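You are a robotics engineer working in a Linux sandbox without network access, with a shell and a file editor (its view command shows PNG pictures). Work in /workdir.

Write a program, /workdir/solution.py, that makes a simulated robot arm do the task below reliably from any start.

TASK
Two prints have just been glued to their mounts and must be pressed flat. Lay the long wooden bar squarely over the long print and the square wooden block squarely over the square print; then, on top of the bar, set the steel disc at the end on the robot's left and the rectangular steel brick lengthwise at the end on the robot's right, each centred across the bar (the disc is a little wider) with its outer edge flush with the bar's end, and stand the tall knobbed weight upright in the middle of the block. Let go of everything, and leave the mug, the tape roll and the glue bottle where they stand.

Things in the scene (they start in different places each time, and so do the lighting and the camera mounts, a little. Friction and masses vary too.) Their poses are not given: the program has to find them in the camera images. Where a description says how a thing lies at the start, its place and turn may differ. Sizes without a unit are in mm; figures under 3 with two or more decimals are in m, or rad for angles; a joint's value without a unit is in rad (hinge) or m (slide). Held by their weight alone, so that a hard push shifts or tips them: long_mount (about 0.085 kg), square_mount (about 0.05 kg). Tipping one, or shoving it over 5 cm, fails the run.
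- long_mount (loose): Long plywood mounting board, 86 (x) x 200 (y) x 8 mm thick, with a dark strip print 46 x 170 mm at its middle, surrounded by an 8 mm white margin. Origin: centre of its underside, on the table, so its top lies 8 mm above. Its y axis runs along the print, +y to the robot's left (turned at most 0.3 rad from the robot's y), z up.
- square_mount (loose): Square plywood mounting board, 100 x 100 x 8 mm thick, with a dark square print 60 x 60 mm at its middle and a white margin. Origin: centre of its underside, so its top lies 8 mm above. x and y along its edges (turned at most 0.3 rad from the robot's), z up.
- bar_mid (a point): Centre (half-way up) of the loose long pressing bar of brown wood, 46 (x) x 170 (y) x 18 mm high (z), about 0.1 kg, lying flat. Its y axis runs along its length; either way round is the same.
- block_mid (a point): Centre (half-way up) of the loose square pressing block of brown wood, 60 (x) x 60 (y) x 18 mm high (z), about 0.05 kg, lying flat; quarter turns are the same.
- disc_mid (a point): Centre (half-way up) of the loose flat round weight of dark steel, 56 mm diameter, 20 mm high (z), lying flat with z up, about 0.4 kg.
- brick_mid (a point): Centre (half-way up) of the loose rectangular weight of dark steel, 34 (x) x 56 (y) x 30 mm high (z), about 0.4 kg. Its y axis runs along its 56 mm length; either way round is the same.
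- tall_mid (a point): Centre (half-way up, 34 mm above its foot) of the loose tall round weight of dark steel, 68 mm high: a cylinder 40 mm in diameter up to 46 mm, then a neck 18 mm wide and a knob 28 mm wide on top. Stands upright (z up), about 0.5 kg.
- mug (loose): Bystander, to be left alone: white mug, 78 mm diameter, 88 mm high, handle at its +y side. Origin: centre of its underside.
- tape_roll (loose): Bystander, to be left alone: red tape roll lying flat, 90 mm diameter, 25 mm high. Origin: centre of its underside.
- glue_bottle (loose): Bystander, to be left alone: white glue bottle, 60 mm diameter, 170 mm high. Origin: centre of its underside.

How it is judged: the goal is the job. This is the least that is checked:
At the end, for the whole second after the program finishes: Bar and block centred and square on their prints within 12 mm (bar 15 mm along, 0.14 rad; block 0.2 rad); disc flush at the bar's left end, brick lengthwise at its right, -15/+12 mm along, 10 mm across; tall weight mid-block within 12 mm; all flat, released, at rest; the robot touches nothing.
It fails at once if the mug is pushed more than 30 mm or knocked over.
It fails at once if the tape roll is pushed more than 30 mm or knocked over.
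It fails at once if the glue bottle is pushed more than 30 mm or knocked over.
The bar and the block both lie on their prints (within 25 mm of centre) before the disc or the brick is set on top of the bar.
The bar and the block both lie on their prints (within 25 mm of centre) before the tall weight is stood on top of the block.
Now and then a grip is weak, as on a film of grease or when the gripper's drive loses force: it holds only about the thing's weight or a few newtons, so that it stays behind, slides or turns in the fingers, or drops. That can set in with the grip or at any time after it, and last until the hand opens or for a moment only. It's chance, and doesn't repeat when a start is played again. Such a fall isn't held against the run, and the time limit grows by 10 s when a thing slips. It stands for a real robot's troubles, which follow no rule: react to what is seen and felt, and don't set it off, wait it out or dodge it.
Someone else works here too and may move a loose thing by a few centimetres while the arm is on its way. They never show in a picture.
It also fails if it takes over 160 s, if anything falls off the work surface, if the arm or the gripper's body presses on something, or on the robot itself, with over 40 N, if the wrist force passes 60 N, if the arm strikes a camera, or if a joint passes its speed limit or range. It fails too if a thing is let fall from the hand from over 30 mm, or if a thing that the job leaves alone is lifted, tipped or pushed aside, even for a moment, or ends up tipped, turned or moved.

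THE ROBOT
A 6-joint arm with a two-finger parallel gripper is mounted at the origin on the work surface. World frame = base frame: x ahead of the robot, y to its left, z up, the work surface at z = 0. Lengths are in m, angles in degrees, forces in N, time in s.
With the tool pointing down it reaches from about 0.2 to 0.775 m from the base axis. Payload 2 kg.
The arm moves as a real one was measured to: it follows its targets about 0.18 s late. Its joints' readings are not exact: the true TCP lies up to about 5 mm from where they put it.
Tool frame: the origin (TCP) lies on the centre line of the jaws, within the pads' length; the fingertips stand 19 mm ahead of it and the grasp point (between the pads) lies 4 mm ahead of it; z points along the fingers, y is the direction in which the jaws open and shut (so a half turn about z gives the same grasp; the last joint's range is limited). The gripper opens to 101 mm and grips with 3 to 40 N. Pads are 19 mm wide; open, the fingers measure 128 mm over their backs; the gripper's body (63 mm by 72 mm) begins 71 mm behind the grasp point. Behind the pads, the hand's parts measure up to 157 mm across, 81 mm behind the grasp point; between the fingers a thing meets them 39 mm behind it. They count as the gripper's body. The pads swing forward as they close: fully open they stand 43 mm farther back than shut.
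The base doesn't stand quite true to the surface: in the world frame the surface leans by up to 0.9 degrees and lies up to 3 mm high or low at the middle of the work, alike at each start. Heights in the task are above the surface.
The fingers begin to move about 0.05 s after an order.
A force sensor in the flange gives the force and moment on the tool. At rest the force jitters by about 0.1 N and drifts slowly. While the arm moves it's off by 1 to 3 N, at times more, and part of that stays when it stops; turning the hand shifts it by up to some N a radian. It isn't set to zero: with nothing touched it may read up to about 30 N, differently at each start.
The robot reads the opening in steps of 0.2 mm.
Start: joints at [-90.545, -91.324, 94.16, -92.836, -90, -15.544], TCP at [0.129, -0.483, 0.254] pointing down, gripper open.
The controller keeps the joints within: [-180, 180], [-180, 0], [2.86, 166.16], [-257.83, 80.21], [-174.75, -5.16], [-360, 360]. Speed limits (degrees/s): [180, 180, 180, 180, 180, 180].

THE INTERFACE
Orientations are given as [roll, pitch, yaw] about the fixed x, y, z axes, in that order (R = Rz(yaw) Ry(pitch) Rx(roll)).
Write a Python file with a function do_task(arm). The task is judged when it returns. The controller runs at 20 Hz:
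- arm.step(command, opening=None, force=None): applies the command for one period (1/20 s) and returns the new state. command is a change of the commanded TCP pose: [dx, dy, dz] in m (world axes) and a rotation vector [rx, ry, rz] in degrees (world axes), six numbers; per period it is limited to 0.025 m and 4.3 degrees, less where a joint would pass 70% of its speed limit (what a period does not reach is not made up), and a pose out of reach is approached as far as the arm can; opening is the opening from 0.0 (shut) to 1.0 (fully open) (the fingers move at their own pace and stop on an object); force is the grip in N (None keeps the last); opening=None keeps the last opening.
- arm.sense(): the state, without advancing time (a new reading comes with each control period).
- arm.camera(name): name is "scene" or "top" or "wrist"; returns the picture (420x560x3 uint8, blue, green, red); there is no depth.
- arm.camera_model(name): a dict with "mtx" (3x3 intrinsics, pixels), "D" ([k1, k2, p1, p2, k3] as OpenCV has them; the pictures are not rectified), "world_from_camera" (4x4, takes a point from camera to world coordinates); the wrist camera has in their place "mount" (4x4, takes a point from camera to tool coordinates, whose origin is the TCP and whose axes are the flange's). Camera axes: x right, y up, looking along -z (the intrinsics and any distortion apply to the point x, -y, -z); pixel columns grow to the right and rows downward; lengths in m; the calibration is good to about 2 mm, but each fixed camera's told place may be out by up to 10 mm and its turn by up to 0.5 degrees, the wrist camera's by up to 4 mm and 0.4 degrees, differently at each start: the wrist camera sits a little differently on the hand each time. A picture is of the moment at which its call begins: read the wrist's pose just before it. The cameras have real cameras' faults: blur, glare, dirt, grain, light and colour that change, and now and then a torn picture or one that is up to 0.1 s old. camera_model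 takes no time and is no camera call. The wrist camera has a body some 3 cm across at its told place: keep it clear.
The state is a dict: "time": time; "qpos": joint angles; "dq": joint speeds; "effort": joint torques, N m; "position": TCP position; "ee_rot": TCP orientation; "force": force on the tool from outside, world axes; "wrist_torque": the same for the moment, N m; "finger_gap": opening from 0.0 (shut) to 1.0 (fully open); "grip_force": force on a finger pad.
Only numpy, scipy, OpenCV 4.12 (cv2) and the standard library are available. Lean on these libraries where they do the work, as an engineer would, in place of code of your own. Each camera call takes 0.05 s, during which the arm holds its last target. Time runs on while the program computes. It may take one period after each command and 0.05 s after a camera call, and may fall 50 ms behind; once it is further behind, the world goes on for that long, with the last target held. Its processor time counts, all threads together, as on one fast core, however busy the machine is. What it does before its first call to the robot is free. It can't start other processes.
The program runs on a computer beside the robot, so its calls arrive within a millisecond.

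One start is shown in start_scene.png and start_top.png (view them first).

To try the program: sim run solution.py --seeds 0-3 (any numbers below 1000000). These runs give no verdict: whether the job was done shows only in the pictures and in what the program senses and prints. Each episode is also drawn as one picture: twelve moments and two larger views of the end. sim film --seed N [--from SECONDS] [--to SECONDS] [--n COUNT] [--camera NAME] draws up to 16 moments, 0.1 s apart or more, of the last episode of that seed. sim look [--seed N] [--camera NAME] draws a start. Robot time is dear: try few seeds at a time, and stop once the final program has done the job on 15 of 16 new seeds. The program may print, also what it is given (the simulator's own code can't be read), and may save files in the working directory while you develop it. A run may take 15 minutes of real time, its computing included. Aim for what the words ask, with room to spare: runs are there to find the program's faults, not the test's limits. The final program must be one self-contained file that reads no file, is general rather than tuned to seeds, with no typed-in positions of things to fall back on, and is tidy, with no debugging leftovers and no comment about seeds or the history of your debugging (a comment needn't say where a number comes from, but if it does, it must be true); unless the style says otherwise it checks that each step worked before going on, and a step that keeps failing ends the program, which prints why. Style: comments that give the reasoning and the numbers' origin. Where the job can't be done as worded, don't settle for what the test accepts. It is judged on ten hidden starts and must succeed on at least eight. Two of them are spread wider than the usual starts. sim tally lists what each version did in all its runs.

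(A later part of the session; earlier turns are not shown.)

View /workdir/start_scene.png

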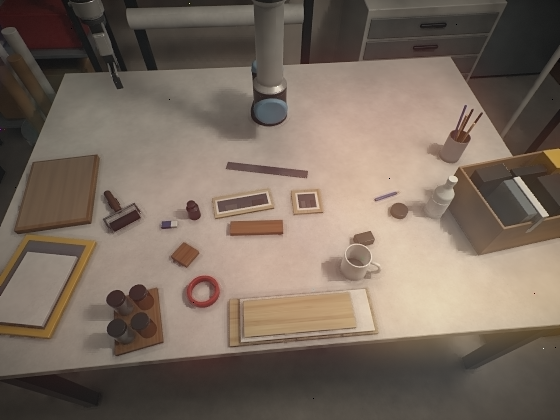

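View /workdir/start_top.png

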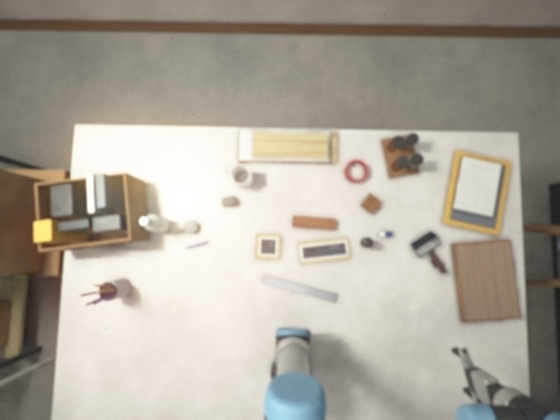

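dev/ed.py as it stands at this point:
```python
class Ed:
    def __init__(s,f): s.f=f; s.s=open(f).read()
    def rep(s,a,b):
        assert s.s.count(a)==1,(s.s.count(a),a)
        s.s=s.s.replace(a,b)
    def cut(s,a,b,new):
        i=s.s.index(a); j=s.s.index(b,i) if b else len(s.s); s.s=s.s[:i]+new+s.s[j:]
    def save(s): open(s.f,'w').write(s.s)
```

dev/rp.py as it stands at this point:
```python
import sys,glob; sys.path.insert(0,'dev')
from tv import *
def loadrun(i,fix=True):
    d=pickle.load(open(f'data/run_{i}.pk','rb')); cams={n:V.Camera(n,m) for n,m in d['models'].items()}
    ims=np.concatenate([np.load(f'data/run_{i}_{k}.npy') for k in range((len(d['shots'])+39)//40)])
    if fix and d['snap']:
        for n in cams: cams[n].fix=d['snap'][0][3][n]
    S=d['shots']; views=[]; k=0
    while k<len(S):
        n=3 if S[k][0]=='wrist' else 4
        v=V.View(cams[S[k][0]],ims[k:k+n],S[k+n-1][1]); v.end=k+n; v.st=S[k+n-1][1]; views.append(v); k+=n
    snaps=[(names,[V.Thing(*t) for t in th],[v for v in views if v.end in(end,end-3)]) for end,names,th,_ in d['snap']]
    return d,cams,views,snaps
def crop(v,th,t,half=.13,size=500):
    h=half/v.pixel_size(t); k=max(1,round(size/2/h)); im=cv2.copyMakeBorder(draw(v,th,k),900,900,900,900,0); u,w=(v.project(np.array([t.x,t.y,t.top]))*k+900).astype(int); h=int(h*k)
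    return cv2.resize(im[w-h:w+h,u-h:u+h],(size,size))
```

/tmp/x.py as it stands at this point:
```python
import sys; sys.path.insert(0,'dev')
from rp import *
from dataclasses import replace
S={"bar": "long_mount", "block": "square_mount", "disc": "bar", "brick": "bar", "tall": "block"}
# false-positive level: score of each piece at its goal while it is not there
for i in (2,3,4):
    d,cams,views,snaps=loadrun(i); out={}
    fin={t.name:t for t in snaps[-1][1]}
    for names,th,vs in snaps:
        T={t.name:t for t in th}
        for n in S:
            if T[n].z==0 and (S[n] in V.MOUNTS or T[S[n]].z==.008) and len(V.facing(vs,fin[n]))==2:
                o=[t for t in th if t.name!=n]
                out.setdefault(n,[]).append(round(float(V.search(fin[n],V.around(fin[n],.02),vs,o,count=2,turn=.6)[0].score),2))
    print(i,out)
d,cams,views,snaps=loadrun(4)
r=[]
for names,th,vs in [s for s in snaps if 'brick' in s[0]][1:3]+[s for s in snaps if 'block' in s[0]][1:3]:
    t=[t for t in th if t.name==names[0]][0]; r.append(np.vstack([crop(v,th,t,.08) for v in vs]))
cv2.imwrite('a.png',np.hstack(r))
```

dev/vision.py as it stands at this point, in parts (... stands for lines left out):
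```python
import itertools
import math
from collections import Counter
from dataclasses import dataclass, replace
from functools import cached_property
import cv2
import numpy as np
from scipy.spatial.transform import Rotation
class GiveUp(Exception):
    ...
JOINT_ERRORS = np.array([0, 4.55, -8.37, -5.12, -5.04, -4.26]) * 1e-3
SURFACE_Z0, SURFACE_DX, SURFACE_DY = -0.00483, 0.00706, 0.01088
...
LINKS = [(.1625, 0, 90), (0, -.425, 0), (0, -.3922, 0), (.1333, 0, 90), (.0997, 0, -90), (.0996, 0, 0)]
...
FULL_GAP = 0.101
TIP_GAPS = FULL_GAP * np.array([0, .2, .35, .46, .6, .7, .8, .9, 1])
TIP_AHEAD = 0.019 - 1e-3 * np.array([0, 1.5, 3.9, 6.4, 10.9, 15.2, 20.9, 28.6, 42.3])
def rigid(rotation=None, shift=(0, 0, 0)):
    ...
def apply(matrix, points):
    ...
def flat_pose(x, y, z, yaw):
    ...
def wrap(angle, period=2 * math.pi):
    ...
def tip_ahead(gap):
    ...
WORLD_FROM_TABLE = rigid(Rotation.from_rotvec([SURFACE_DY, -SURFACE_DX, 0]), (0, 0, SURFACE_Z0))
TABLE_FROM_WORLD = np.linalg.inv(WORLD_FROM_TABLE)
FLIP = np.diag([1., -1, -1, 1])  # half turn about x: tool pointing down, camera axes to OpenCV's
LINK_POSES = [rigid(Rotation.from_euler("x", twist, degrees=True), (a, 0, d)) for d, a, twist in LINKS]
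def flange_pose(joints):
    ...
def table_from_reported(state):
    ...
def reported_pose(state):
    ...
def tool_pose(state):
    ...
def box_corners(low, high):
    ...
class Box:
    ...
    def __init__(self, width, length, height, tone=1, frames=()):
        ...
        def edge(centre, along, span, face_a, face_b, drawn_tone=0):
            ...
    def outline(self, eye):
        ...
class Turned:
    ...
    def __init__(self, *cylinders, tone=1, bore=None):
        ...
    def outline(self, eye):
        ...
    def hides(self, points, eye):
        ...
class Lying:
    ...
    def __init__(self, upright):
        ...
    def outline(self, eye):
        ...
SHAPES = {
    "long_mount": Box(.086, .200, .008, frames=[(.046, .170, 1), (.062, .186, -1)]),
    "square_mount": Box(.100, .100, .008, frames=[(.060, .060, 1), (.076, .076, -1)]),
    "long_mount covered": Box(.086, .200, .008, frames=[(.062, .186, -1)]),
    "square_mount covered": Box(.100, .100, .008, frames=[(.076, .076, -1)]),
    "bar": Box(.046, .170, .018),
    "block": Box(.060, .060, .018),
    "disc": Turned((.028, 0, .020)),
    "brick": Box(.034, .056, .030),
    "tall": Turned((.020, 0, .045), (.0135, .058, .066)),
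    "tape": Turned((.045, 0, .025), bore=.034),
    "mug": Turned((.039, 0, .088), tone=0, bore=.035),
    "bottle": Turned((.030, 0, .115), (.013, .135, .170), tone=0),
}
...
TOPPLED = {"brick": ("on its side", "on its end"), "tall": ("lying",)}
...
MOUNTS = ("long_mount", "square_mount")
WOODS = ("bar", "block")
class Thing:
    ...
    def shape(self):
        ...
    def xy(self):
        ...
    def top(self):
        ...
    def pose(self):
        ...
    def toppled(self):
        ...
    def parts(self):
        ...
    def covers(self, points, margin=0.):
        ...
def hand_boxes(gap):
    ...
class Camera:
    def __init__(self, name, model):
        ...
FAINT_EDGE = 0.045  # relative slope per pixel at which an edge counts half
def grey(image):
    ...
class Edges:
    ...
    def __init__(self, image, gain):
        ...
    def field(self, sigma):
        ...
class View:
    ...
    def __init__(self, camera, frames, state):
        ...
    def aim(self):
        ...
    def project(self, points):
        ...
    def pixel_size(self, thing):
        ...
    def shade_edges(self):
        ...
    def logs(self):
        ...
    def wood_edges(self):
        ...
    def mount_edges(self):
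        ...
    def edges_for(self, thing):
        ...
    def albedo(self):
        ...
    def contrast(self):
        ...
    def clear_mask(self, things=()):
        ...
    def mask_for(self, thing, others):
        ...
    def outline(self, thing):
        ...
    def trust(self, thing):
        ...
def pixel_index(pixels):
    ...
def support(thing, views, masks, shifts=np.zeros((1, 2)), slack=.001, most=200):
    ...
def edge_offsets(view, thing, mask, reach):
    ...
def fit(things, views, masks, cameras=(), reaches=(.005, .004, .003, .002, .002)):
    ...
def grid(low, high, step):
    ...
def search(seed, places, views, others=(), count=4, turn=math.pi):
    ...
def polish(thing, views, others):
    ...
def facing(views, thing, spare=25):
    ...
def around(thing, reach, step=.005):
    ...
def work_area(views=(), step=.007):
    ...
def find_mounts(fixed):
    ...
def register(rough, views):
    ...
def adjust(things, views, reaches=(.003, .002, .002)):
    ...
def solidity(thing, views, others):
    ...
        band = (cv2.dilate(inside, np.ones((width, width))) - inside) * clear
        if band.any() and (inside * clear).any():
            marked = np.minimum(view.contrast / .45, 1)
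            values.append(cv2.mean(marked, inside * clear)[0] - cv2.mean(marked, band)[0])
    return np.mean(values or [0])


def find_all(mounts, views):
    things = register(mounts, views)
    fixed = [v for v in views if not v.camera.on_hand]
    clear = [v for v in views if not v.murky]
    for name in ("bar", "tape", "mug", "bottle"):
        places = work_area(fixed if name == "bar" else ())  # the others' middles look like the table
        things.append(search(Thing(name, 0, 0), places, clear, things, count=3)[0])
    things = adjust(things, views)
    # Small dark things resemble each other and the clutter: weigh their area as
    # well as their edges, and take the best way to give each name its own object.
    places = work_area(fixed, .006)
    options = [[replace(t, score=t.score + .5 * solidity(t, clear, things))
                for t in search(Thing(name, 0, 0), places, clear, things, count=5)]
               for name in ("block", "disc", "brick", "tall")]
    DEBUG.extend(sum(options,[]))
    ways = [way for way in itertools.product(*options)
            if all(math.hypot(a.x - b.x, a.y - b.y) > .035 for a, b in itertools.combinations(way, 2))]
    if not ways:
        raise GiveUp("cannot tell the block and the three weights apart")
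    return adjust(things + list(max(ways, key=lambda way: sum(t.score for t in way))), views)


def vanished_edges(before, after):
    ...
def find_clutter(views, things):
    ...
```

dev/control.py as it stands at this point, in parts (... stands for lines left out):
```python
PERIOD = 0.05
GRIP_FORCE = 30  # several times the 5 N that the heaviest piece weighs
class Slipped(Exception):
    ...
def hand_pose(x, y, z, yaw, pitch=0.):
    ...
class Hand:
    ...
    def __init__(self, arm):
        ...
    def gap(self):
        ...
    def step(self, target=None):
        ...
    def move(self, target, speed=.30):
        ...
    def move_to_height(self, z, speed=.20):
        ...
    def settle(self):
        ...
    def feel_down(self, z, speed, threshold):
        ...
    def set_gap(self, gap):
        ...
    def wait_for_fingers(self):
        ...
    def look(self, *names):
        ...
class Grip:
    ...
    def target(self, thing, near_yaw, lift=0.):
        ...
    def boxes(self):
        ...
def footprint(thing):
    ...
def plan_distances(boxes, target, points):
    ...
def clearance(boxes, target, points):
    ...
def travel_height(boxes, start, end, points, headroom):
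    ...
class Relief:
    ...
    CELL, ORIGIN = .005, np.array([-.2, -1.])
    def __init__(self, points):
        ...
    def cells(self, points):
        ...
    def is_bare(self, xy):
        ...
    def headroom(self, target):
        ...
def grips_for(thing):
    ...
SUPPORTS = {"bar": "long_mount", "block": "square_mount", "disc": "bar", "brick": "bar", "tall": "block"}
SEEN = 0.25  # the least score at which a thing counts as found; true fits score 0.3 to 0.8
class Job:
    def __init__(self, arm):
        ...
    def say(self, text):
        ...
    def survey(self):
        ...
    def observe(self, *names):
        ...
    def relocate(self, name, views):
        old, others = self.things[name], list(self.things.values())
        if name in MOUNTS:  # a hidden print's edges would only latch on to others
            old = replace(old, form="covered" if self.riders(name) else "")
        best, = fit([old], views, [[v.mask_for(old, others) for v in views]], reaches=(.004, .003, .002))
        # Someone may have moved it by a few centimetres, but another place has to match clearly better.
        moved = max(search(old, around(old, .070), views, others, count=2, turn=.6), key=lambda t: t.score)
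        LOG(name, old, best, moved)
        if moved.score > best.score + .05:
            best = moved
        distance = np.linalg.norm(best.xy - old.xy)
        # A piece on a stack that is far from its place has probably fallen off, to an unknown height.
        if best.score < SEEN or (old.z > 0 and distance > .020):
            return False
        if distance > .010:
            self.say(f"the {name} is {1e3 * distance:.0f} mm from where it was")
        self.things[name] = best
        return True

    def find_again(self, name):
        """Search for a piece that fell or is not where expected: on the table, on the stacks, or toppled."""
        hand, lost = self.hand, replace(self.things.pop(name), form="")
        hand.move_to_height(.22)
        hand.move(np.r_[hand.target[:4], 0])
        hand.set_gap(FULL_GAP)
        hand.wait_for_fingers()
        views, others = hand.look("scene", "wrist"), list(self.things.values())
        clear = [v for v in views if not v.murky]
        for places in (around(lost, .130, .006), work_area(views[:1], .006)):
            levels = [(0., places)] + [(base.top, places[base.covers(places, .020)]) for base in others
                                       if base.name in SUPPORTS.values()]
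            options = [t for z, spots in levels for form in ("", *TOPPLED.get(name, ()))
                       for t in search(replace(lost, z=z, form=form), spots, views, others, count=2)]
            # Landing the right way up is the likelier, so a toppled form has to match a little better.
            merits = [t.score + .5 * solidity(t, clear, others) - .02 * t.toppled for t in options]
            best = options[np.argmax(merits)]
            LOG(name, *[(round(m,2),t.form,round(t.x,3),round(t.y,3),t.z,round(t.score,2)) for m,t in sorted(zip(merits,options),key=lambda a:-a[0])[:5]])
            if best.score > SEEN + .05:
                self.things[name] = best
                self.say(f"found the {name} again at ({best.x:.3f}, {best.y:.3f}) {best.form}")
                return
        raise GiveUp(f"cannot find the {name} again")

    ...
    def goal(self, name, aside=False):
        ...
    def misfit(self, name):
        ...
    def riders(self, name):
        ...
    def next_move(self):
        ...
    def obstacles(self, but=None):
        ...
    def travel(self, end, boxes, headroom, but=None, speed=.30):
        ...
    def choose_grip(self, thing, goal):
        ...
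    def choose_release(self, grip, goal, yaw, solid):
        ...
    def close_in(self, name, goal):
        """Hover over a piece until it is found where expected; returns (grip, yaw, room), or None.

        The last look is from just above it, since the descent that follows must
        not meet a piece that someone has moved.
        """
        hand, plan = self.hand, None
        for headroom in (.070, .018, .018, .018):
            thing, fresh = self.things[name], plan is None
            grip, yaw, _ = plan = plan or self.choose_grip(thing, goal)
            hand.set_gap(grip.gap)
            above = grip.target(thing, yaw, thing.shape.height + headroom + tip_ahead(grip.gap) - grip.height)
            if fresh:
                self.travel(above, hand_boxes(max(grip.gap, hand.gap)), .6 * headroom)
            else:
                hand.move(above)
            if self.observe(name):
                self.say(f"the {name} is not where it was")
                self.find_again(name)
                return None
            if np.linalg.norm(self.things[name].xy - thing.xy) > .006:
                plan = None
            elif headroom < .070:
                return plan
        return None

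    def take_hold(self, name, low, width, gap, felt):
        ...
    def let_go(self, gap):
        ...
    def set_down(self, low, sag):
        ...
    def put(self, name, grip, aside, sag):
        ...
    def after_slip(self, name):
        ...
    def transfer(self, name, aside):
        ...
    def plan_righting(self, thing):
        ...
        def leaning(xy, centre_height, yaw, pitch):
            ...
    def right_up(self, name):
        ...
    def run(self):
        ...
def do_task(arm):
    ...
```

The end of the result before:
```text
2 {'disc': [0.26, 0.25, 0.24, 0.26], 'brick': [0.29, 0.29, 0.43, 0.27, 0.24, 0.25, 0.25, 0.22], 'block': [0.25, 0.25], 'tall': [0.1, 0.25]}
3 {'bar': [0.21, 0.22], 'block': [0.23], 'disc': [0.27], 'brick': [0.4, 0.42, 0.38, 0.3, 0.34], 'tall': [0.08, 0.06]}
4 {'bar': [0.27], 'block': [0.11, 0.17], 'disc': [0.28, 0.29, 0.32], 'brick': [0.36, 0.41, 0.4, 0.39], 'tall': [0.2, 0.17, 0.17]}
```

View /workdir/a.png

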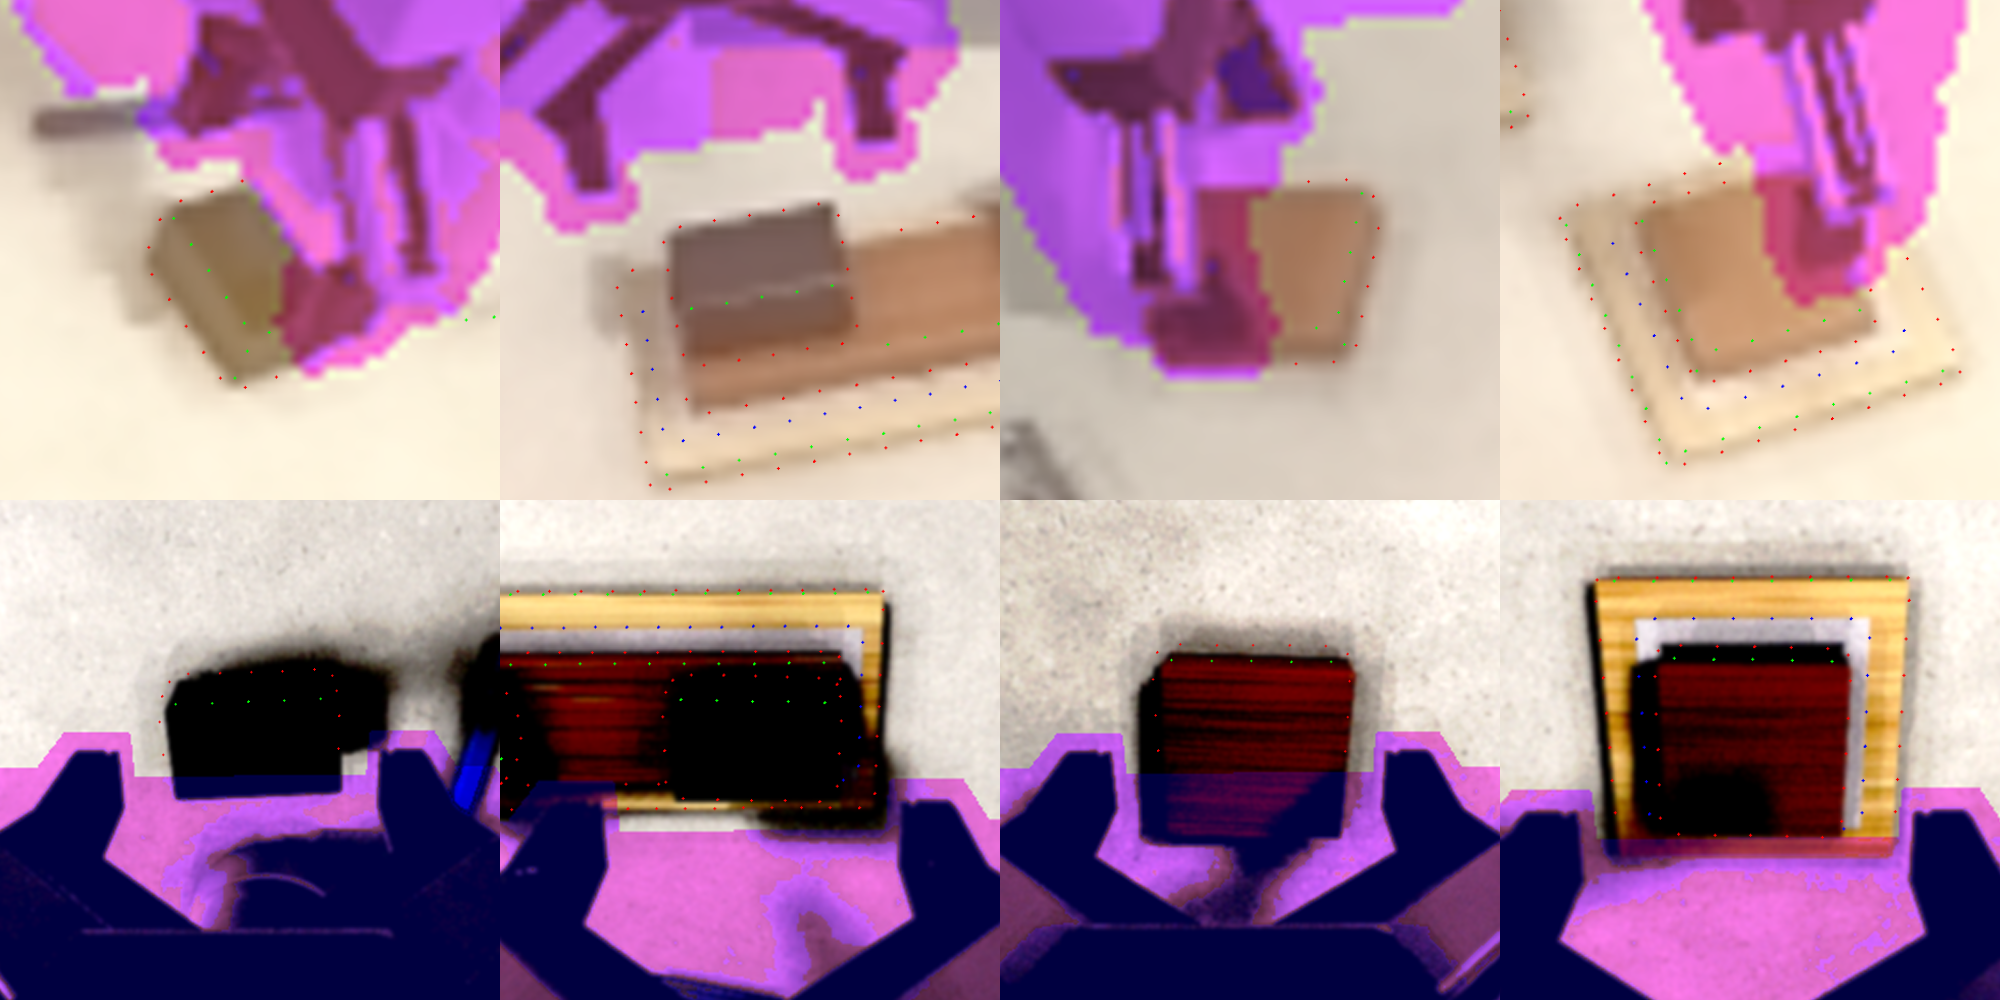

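```bash
cd /workdir; python3 - <<'E'
import sys; sys.path.insert(0,'dev')
from ed import Ed
e=Ed('dev/vision.py')
e.rep('def find_all(','''def own_support(thing, views, others):
    """The thing's score without the edges that known things account for.

    The bare end of the bar, for one, matches the brick's outline fairly well.
    """
    masks = []
    for view in views:
        mask = view.mask_for(thing, others)
        for other in others:
            _, pixels, normals, _ = view.outline(other)
            along = normals[:, ::-1] * (1, -1) * .007 / view.pixel_size(other)
            cv2.polylines(mask, np.rint(np.stack([pixels - along, pixels + along], 1)).astype(np.int32), False, 0, 2)
        masks.append(mask)
    return support(thing, views, masks)[0][0]


def find_all(''')
e.save()
e=Ed('dev/control.py')
e.rep('''            merits = [t.score + .5 * solidity(t, clear, others) - .02 * t.toppled for t in options]
''','''            merits = [(t.score + own_support(t, views, others) + solidity(t, clear, others)) / 2 - .02 * t.toppled
                      for t in options]
''')
e.rep("            if best.score > SEEN + .05:","            if max(merits) > SEEN + .1:")
e.rep("if moved.score > best.score + .05:","if moved.score > best.score + .06:")
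e.rep('''            if np.linalg.norm(self.things[name].xy - thing.xy) > .006:
                plan = None
            elif headroom < .070:
''','''            now = self.things[name]
            turn = wrap(now.yaw - thing.yaw, thing.shape.period) if thing.shape.period else 0
            if np.linalg.norm(now.xy - thing.xy) > .006 or abs(turn) > .15:
                plan = None
            elif headroom < .070:
                # The fingers hide part of it from here, so the look before counts as much.
                x, y = (now.xy + thing.xy) / 2
                self.things[name] = replace(now, x=x, y=y, yaw=thing.yaw + turn / 2)
''')
e.save()
E
cat > /tmp/x.py <<'E'
import sys; sys.path.insert(0,'dev')
from rp import *
S={"bar": "long_mount", "block": "square_mount", "disc": "bar", "brick": "bar", "tall": "block"}
for i in (2,3,4):
    d,cams,views,snaps=loadrun(i); out={}
    fin={t.name:t for t in snaps[-1][1]}
    def merit(t,vs,o):
        t=V.search(t,V.around(t,.02),vs,o,count=2,turn=.6)[0]; return round(float(t.score+V.own_support(t,vs,o)+V.solidity(t,[v for v in vs if not v.murky],o))/2,2)
    for names,th,vs in snaps:
        T={t.name:t for t in th}
        for n in S:
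            o=[t for t in th if t.name!=n]
            if T[n].z==0 and (S[n] in V.MOUNTS or T[S[n]].z==.008) and len(V.facing(vs,fin[n]))==2: out.setdefault(n+' false',[]).append(merit(fin[n],vs,o))
            if n in names: out.setdefault(n+(' stack' if T[n].z else ' table'),[]).append(merit(T[n],vs,o))
    print(i,*sorted(out.items()),sep='\n  ')
E
python3 /tmp/x.py
cat > dev/topple.py <<'E'

SHAPES.update({"tall fake":Box(.040,.0401,.066),"brick fake":Box(.056,.034,.030)})
def _run(self):
    self.survey(); hand=self.hand
    for name in ("tall","brick"):
        self.close_in(name,self.home[name]); t=self.things[name]
        for k in range(4 if name=="tall" else 1):
            fake=replace(t,form="fake",yaw=t.yaw+math.pi/2+k*math.pi/4)
            try: take,leave=self.plan_righting(fake); break
            except GiveUp as g: print(g)
        else: continue
        w=fake.shape.size[0]; lift=np.array([0,0,.07,0,0]); hand.set_gap(w+.018); hand.move_to_height(.2); hand.move(np.r_[take[:2],.2,take[3:]])
        print('lay',take,leave,self.take_hold(name,take,w,w+.018,.035))
        hand.move(take+lift); hand.move(leave+lift,speed=.15); self.set_down(leave,.015); self.let_go(w+.018)
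        self.things[name]=replace(t,x=hand.target[0],y=hand.target[1]); self.find_again(name)
        for _ in range(2):
            if self.things[name].toppled: self.right_up(name)
Job.run=_run
E
cat dev/vision.py dev/control.py dev/rec.py dev/topple.py > dev/try2.py; sim run dev/try2.py --seeds 23 | cut -c1-330
```

```text
2
  ('bar stack', [0.55, 0.54, 0.51, 0.47, 0.44, 0.43, 0.36, 0.36, 0.31, 0.31, 0.31])
  ('bar table', [0.7, 0.7])
  ('block false', [0.15, 0.17])
  ('block stack', [0.4, 0.38, 0.37, 0.36, 0.36, 0.37])
  ('block table', [0.87, 0.79])
  ('brick false', [0.32, 0.31, 0.39, 0.18, 0.26, 0.27, 0.2, 0.12])
  ('brick stack', [0.37, 0.35, 0.36, 0.36])
  ('brick table', [0.72, 0.75])
  ('disc false', [0.24, 0.25, 0.23, 0.22])
  ('disc stack', [0.46, 0.52, 0.52, 0.52])
  ('disc table', [1.01, 0.97])
  ('tall false', [0.08, 0.17])
  ('tall stack', [0.59, 0.63, 0.63, 0.63])
  ('tall table', [0.79, 0.81])
3
  ('bar false', [0.14, 0.22])
  ('bar stack', [0.44, 0.41, 0.4, 0.4, 0.37, 0.36])
  ('bar table', [0.67, 0.66])
  ('block false', [0.37])
  ('block stack', [0.48, 0.42, 0.38, 0.35])
  ('block table', [0.78, 0.73])
  ('brick false', [0.23, 0.24, 0.2, 0.22, 0.24])
  ('brick stack', [0.36, 0.52])
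  ('brick table', [0.8, 0.68])
  ('disc false', [0.18])
  ('disc stack', [0.47, 0.47])
  ('disc table', [0.56, 0.53])
  ('tall false', [-0.02, 0.1])
  ('tall stack', [0.48, 0.54])
  ('tall table', [0.76, 0.76])
4
  ('bar false', [0.21])
  ('bar stack', [0.6, 0.58, 0.6, 0.57, 0.6, 0.57])
  ('bar table', [0.78, 0.73])
  ('block false', [0.05, 0.12])
  ('block stack', [0.49, 0.49, 0.47, 0.46])
  ('block table', [0.72, 0.67])
  ('brick false', [0.21, 0.26, 0.26, 0.26])
  ('brick stack', [0.65, 0.63])
  ('brick table', [0.78, 0.65])
  ('disc false', [0.3, 0.16, 0.19])
  ('disc stack', [0.52, 0.64])
  ('disc table', [0.94, 0.84])
  ('tall false', [0.15, 0.14, 0.15])
  ('tall stack', [0.55, 0.59])
  ('tall table', [0.79, 0.8])
seed 23: ran (101.5 s, 5.35 s of it while the program computed)
  peaks (forces smoothed over 0.04 s; joint_speed as a share of its limit): {'wrist_N': 6.82, 'joint_speed': 0.62}; upsets: ['bar was moved 27 mm at 6.2 s']
  printed:
      11.4 s  something moved during the survey; looking again
      25.6 s  found long_mount (0.518, 0.040), square_mount (0.428, -0.136), bar (0.654, -0.055), tape (0.705, -0.211), mug (0.724, 0.210), bottle (0.561, 0.522), block (0.357, -0.245), disc (0.604, 0.393), brick (0.499, -0.285), tall (0.491, 0.308)
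             tall (491.1,307.7,0,0.000 s0.57) (491.0,307.9,0,0.000 s0.57) (491.0,307.9,0,0.000 s0.57)
             tall (491.0,307.9,0,0.000 s0.57) (490.9,308.0,0,0.000 s0.62) (490.9,308.0,0,0.000 s0.62)
    lay [ 0.48529466  0.30795858  0.03865685 -3.14159265  0.78539816] [ 0.45495152  0.30395858  0.02570685 -3.92699082 -0.78539816] True
             contact -1.0
             tall (np.float64(0.8), 'lying', np.float64(0.451), np.float64(0.309), 0.0, np.float64(0.51)) (np.float64(0.57), 'lying', np.float64(0.437), np.float64(0.323), 0.0, np.float64(0.34)) (np.float64(0.48), '', np.float64(0.461), np.float64(0.306), 0.0, np.float64(0.24)) (np.float64(0.46), '', np.float64(0.455), np.float6
      54.6 s  found the tall again at (0.451, 0.309) lying
             tall (451.3,308.7,0,-2.352 s0.51) (451.7,308.3,0,-2.354 s0.52) (451.7,308.3,0,-2.355 s0.52)
             tall (451.7,308.3,0,-2.354 s0.52) (451.7,308.4,0,-2.364 s0.50) (451.7,308.4,0,-2.364 s0.50)
             contact 0.2
             tall (np.float64(0.89), '', np.float64(0.452), np.float64(0.307), 0.0, np.float64(0.56)) (np.float64(0.89), '', np.float64(0.452), np.float64(0.307), 0.0, np.float64(0.56)) (np.float64(0.72), 'lying', np.float64(0.439), np.float64(0.314), 0.0, np.float64(0.41)) (np.float64(0.6), 'lying', np.float64(0.445), np.float6
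      77.2 s  found the tall again at (0.452, 0.307) 
             brick (499.1,-284.6,0,1.120 s0.69) (498.7,-284.4,0,1.116 s0.64) (498.7,-284.4,0,1.116 s0.64)
             brick (498.7,-284.4,0,1.116 s0.64) (498.1,-284.0,0,1.112 s0.69) (497.9,-283.9,0,1.112 s0.69)
    lay [ 0.50090095 -0.279109    0.02065685 -2.02757049 -0.78539816] [ 0.53591097 -0.28926282  0.02265685 -2.02757049  0.78539816] True
             contact -0.7
             brick (np.float64(0.88), '', np.float64(0.538), np.float64(-0.285), 0.0, np.float64(0.53)) (np.float64(0.87), '', np.float64(0.538), np.float64(-0.285), 0.0, np.float64(0.53)) (np.float64(0.84), 'on its side', np.float64(0.539), np.float64(-0.284), 0.0, np.float64(0.52)) (np.float64(0.77), 'on its side', np.float64(
      99.7 s  found the brick again at (0.538, -0.285) 
    saved run 5
seed 23 drawn, picture: /workdir/pics/film_20_23.png
1 run
```

View /workdir/pics/film_20_23.png

```bash
cd /workdir; cat > /tmp/x.py <<'E'
import sys; sys.path.insert(0,'dev')
from rp import *
from dataclasses import replace
d,cams,views,snaps=loadrun(5); vs=views[-2:]; o=[t for t in snaps[-1][1] if t.name!='brick']; r=[]
for form in ('','on its side'):
    t=V.Thing('brick',.538,-.285,form=form); t=V.search(t,V.around(t,.02),vs,o)[0]; print(t,[V.support(t,[v],[v.mask_for(t,o)]) for v in vs]); r+=[crop(v,o+[t],t,.06) for v in vs]
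cv2.imwrite('a.png',np.hstack(r))
E
python3 /tmp/x.py
```

View /workdir/a.png

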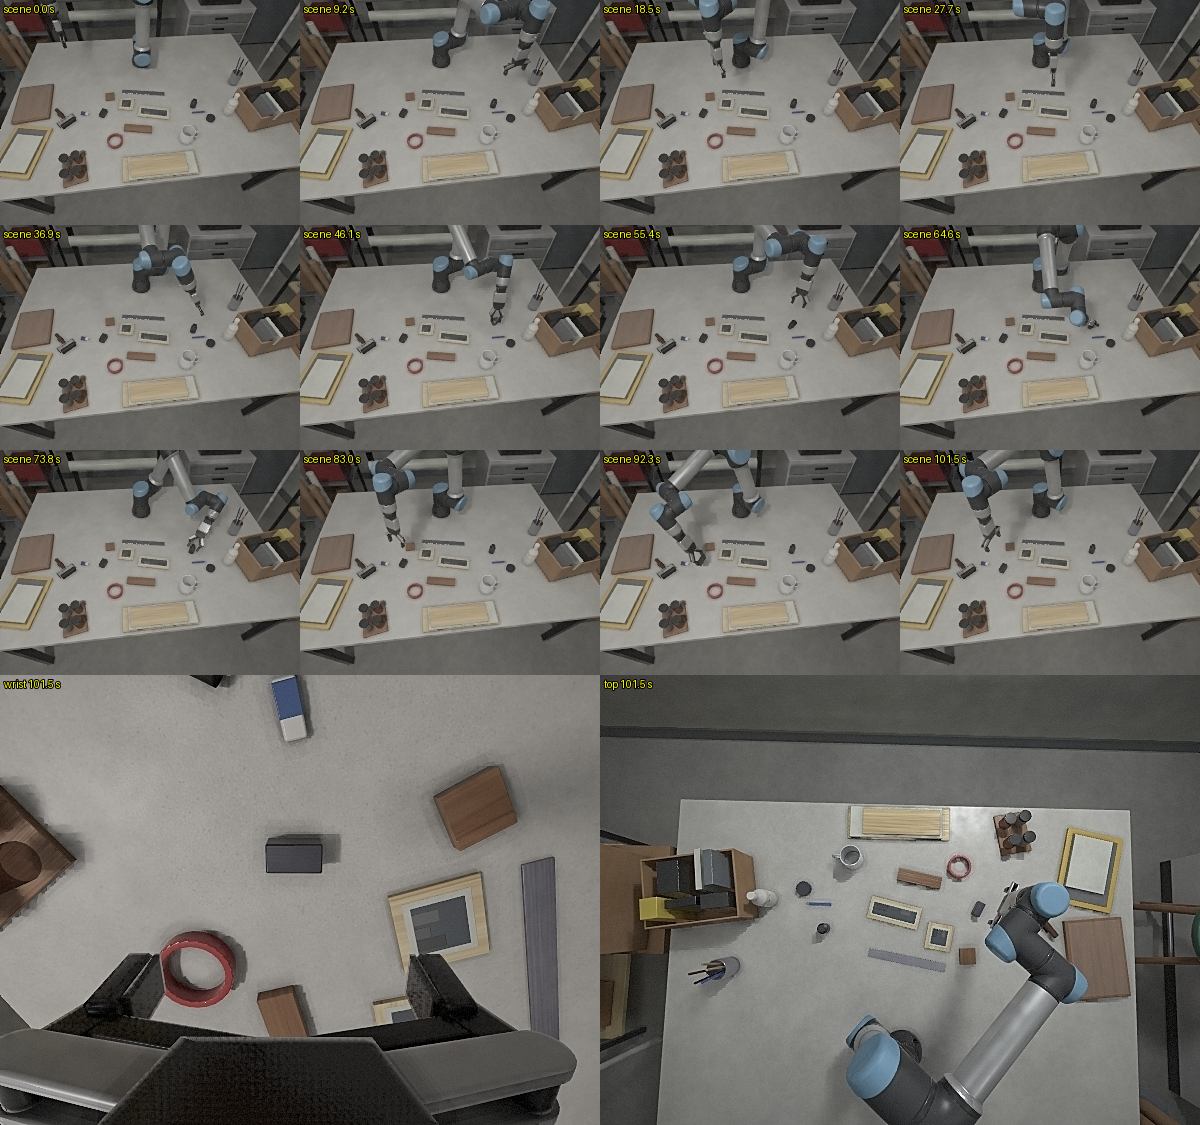

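```text
Thing(name='brick', x=np.float64(0.5380338766588423), y=np.float64(-0.28460737665603913), yaw=np.float64(1.1418359337288384), z=0.0, score=np.float64(0.5093478772205463), form='') [(array([0.5]), array([1.5])), (array([0.4]), array([1.]))]
Thing(name='brick', x=np.float64(0.5390995011880318), y=np.float64(-0.28328908912436573), yaw=np.float64(-0.5058873829114392), z=0.0, score=np.float64(0.5410653215448378), form='on its side') [(array([0.6]), array([1.5])), (array([0.4]), array([1.]))]
```

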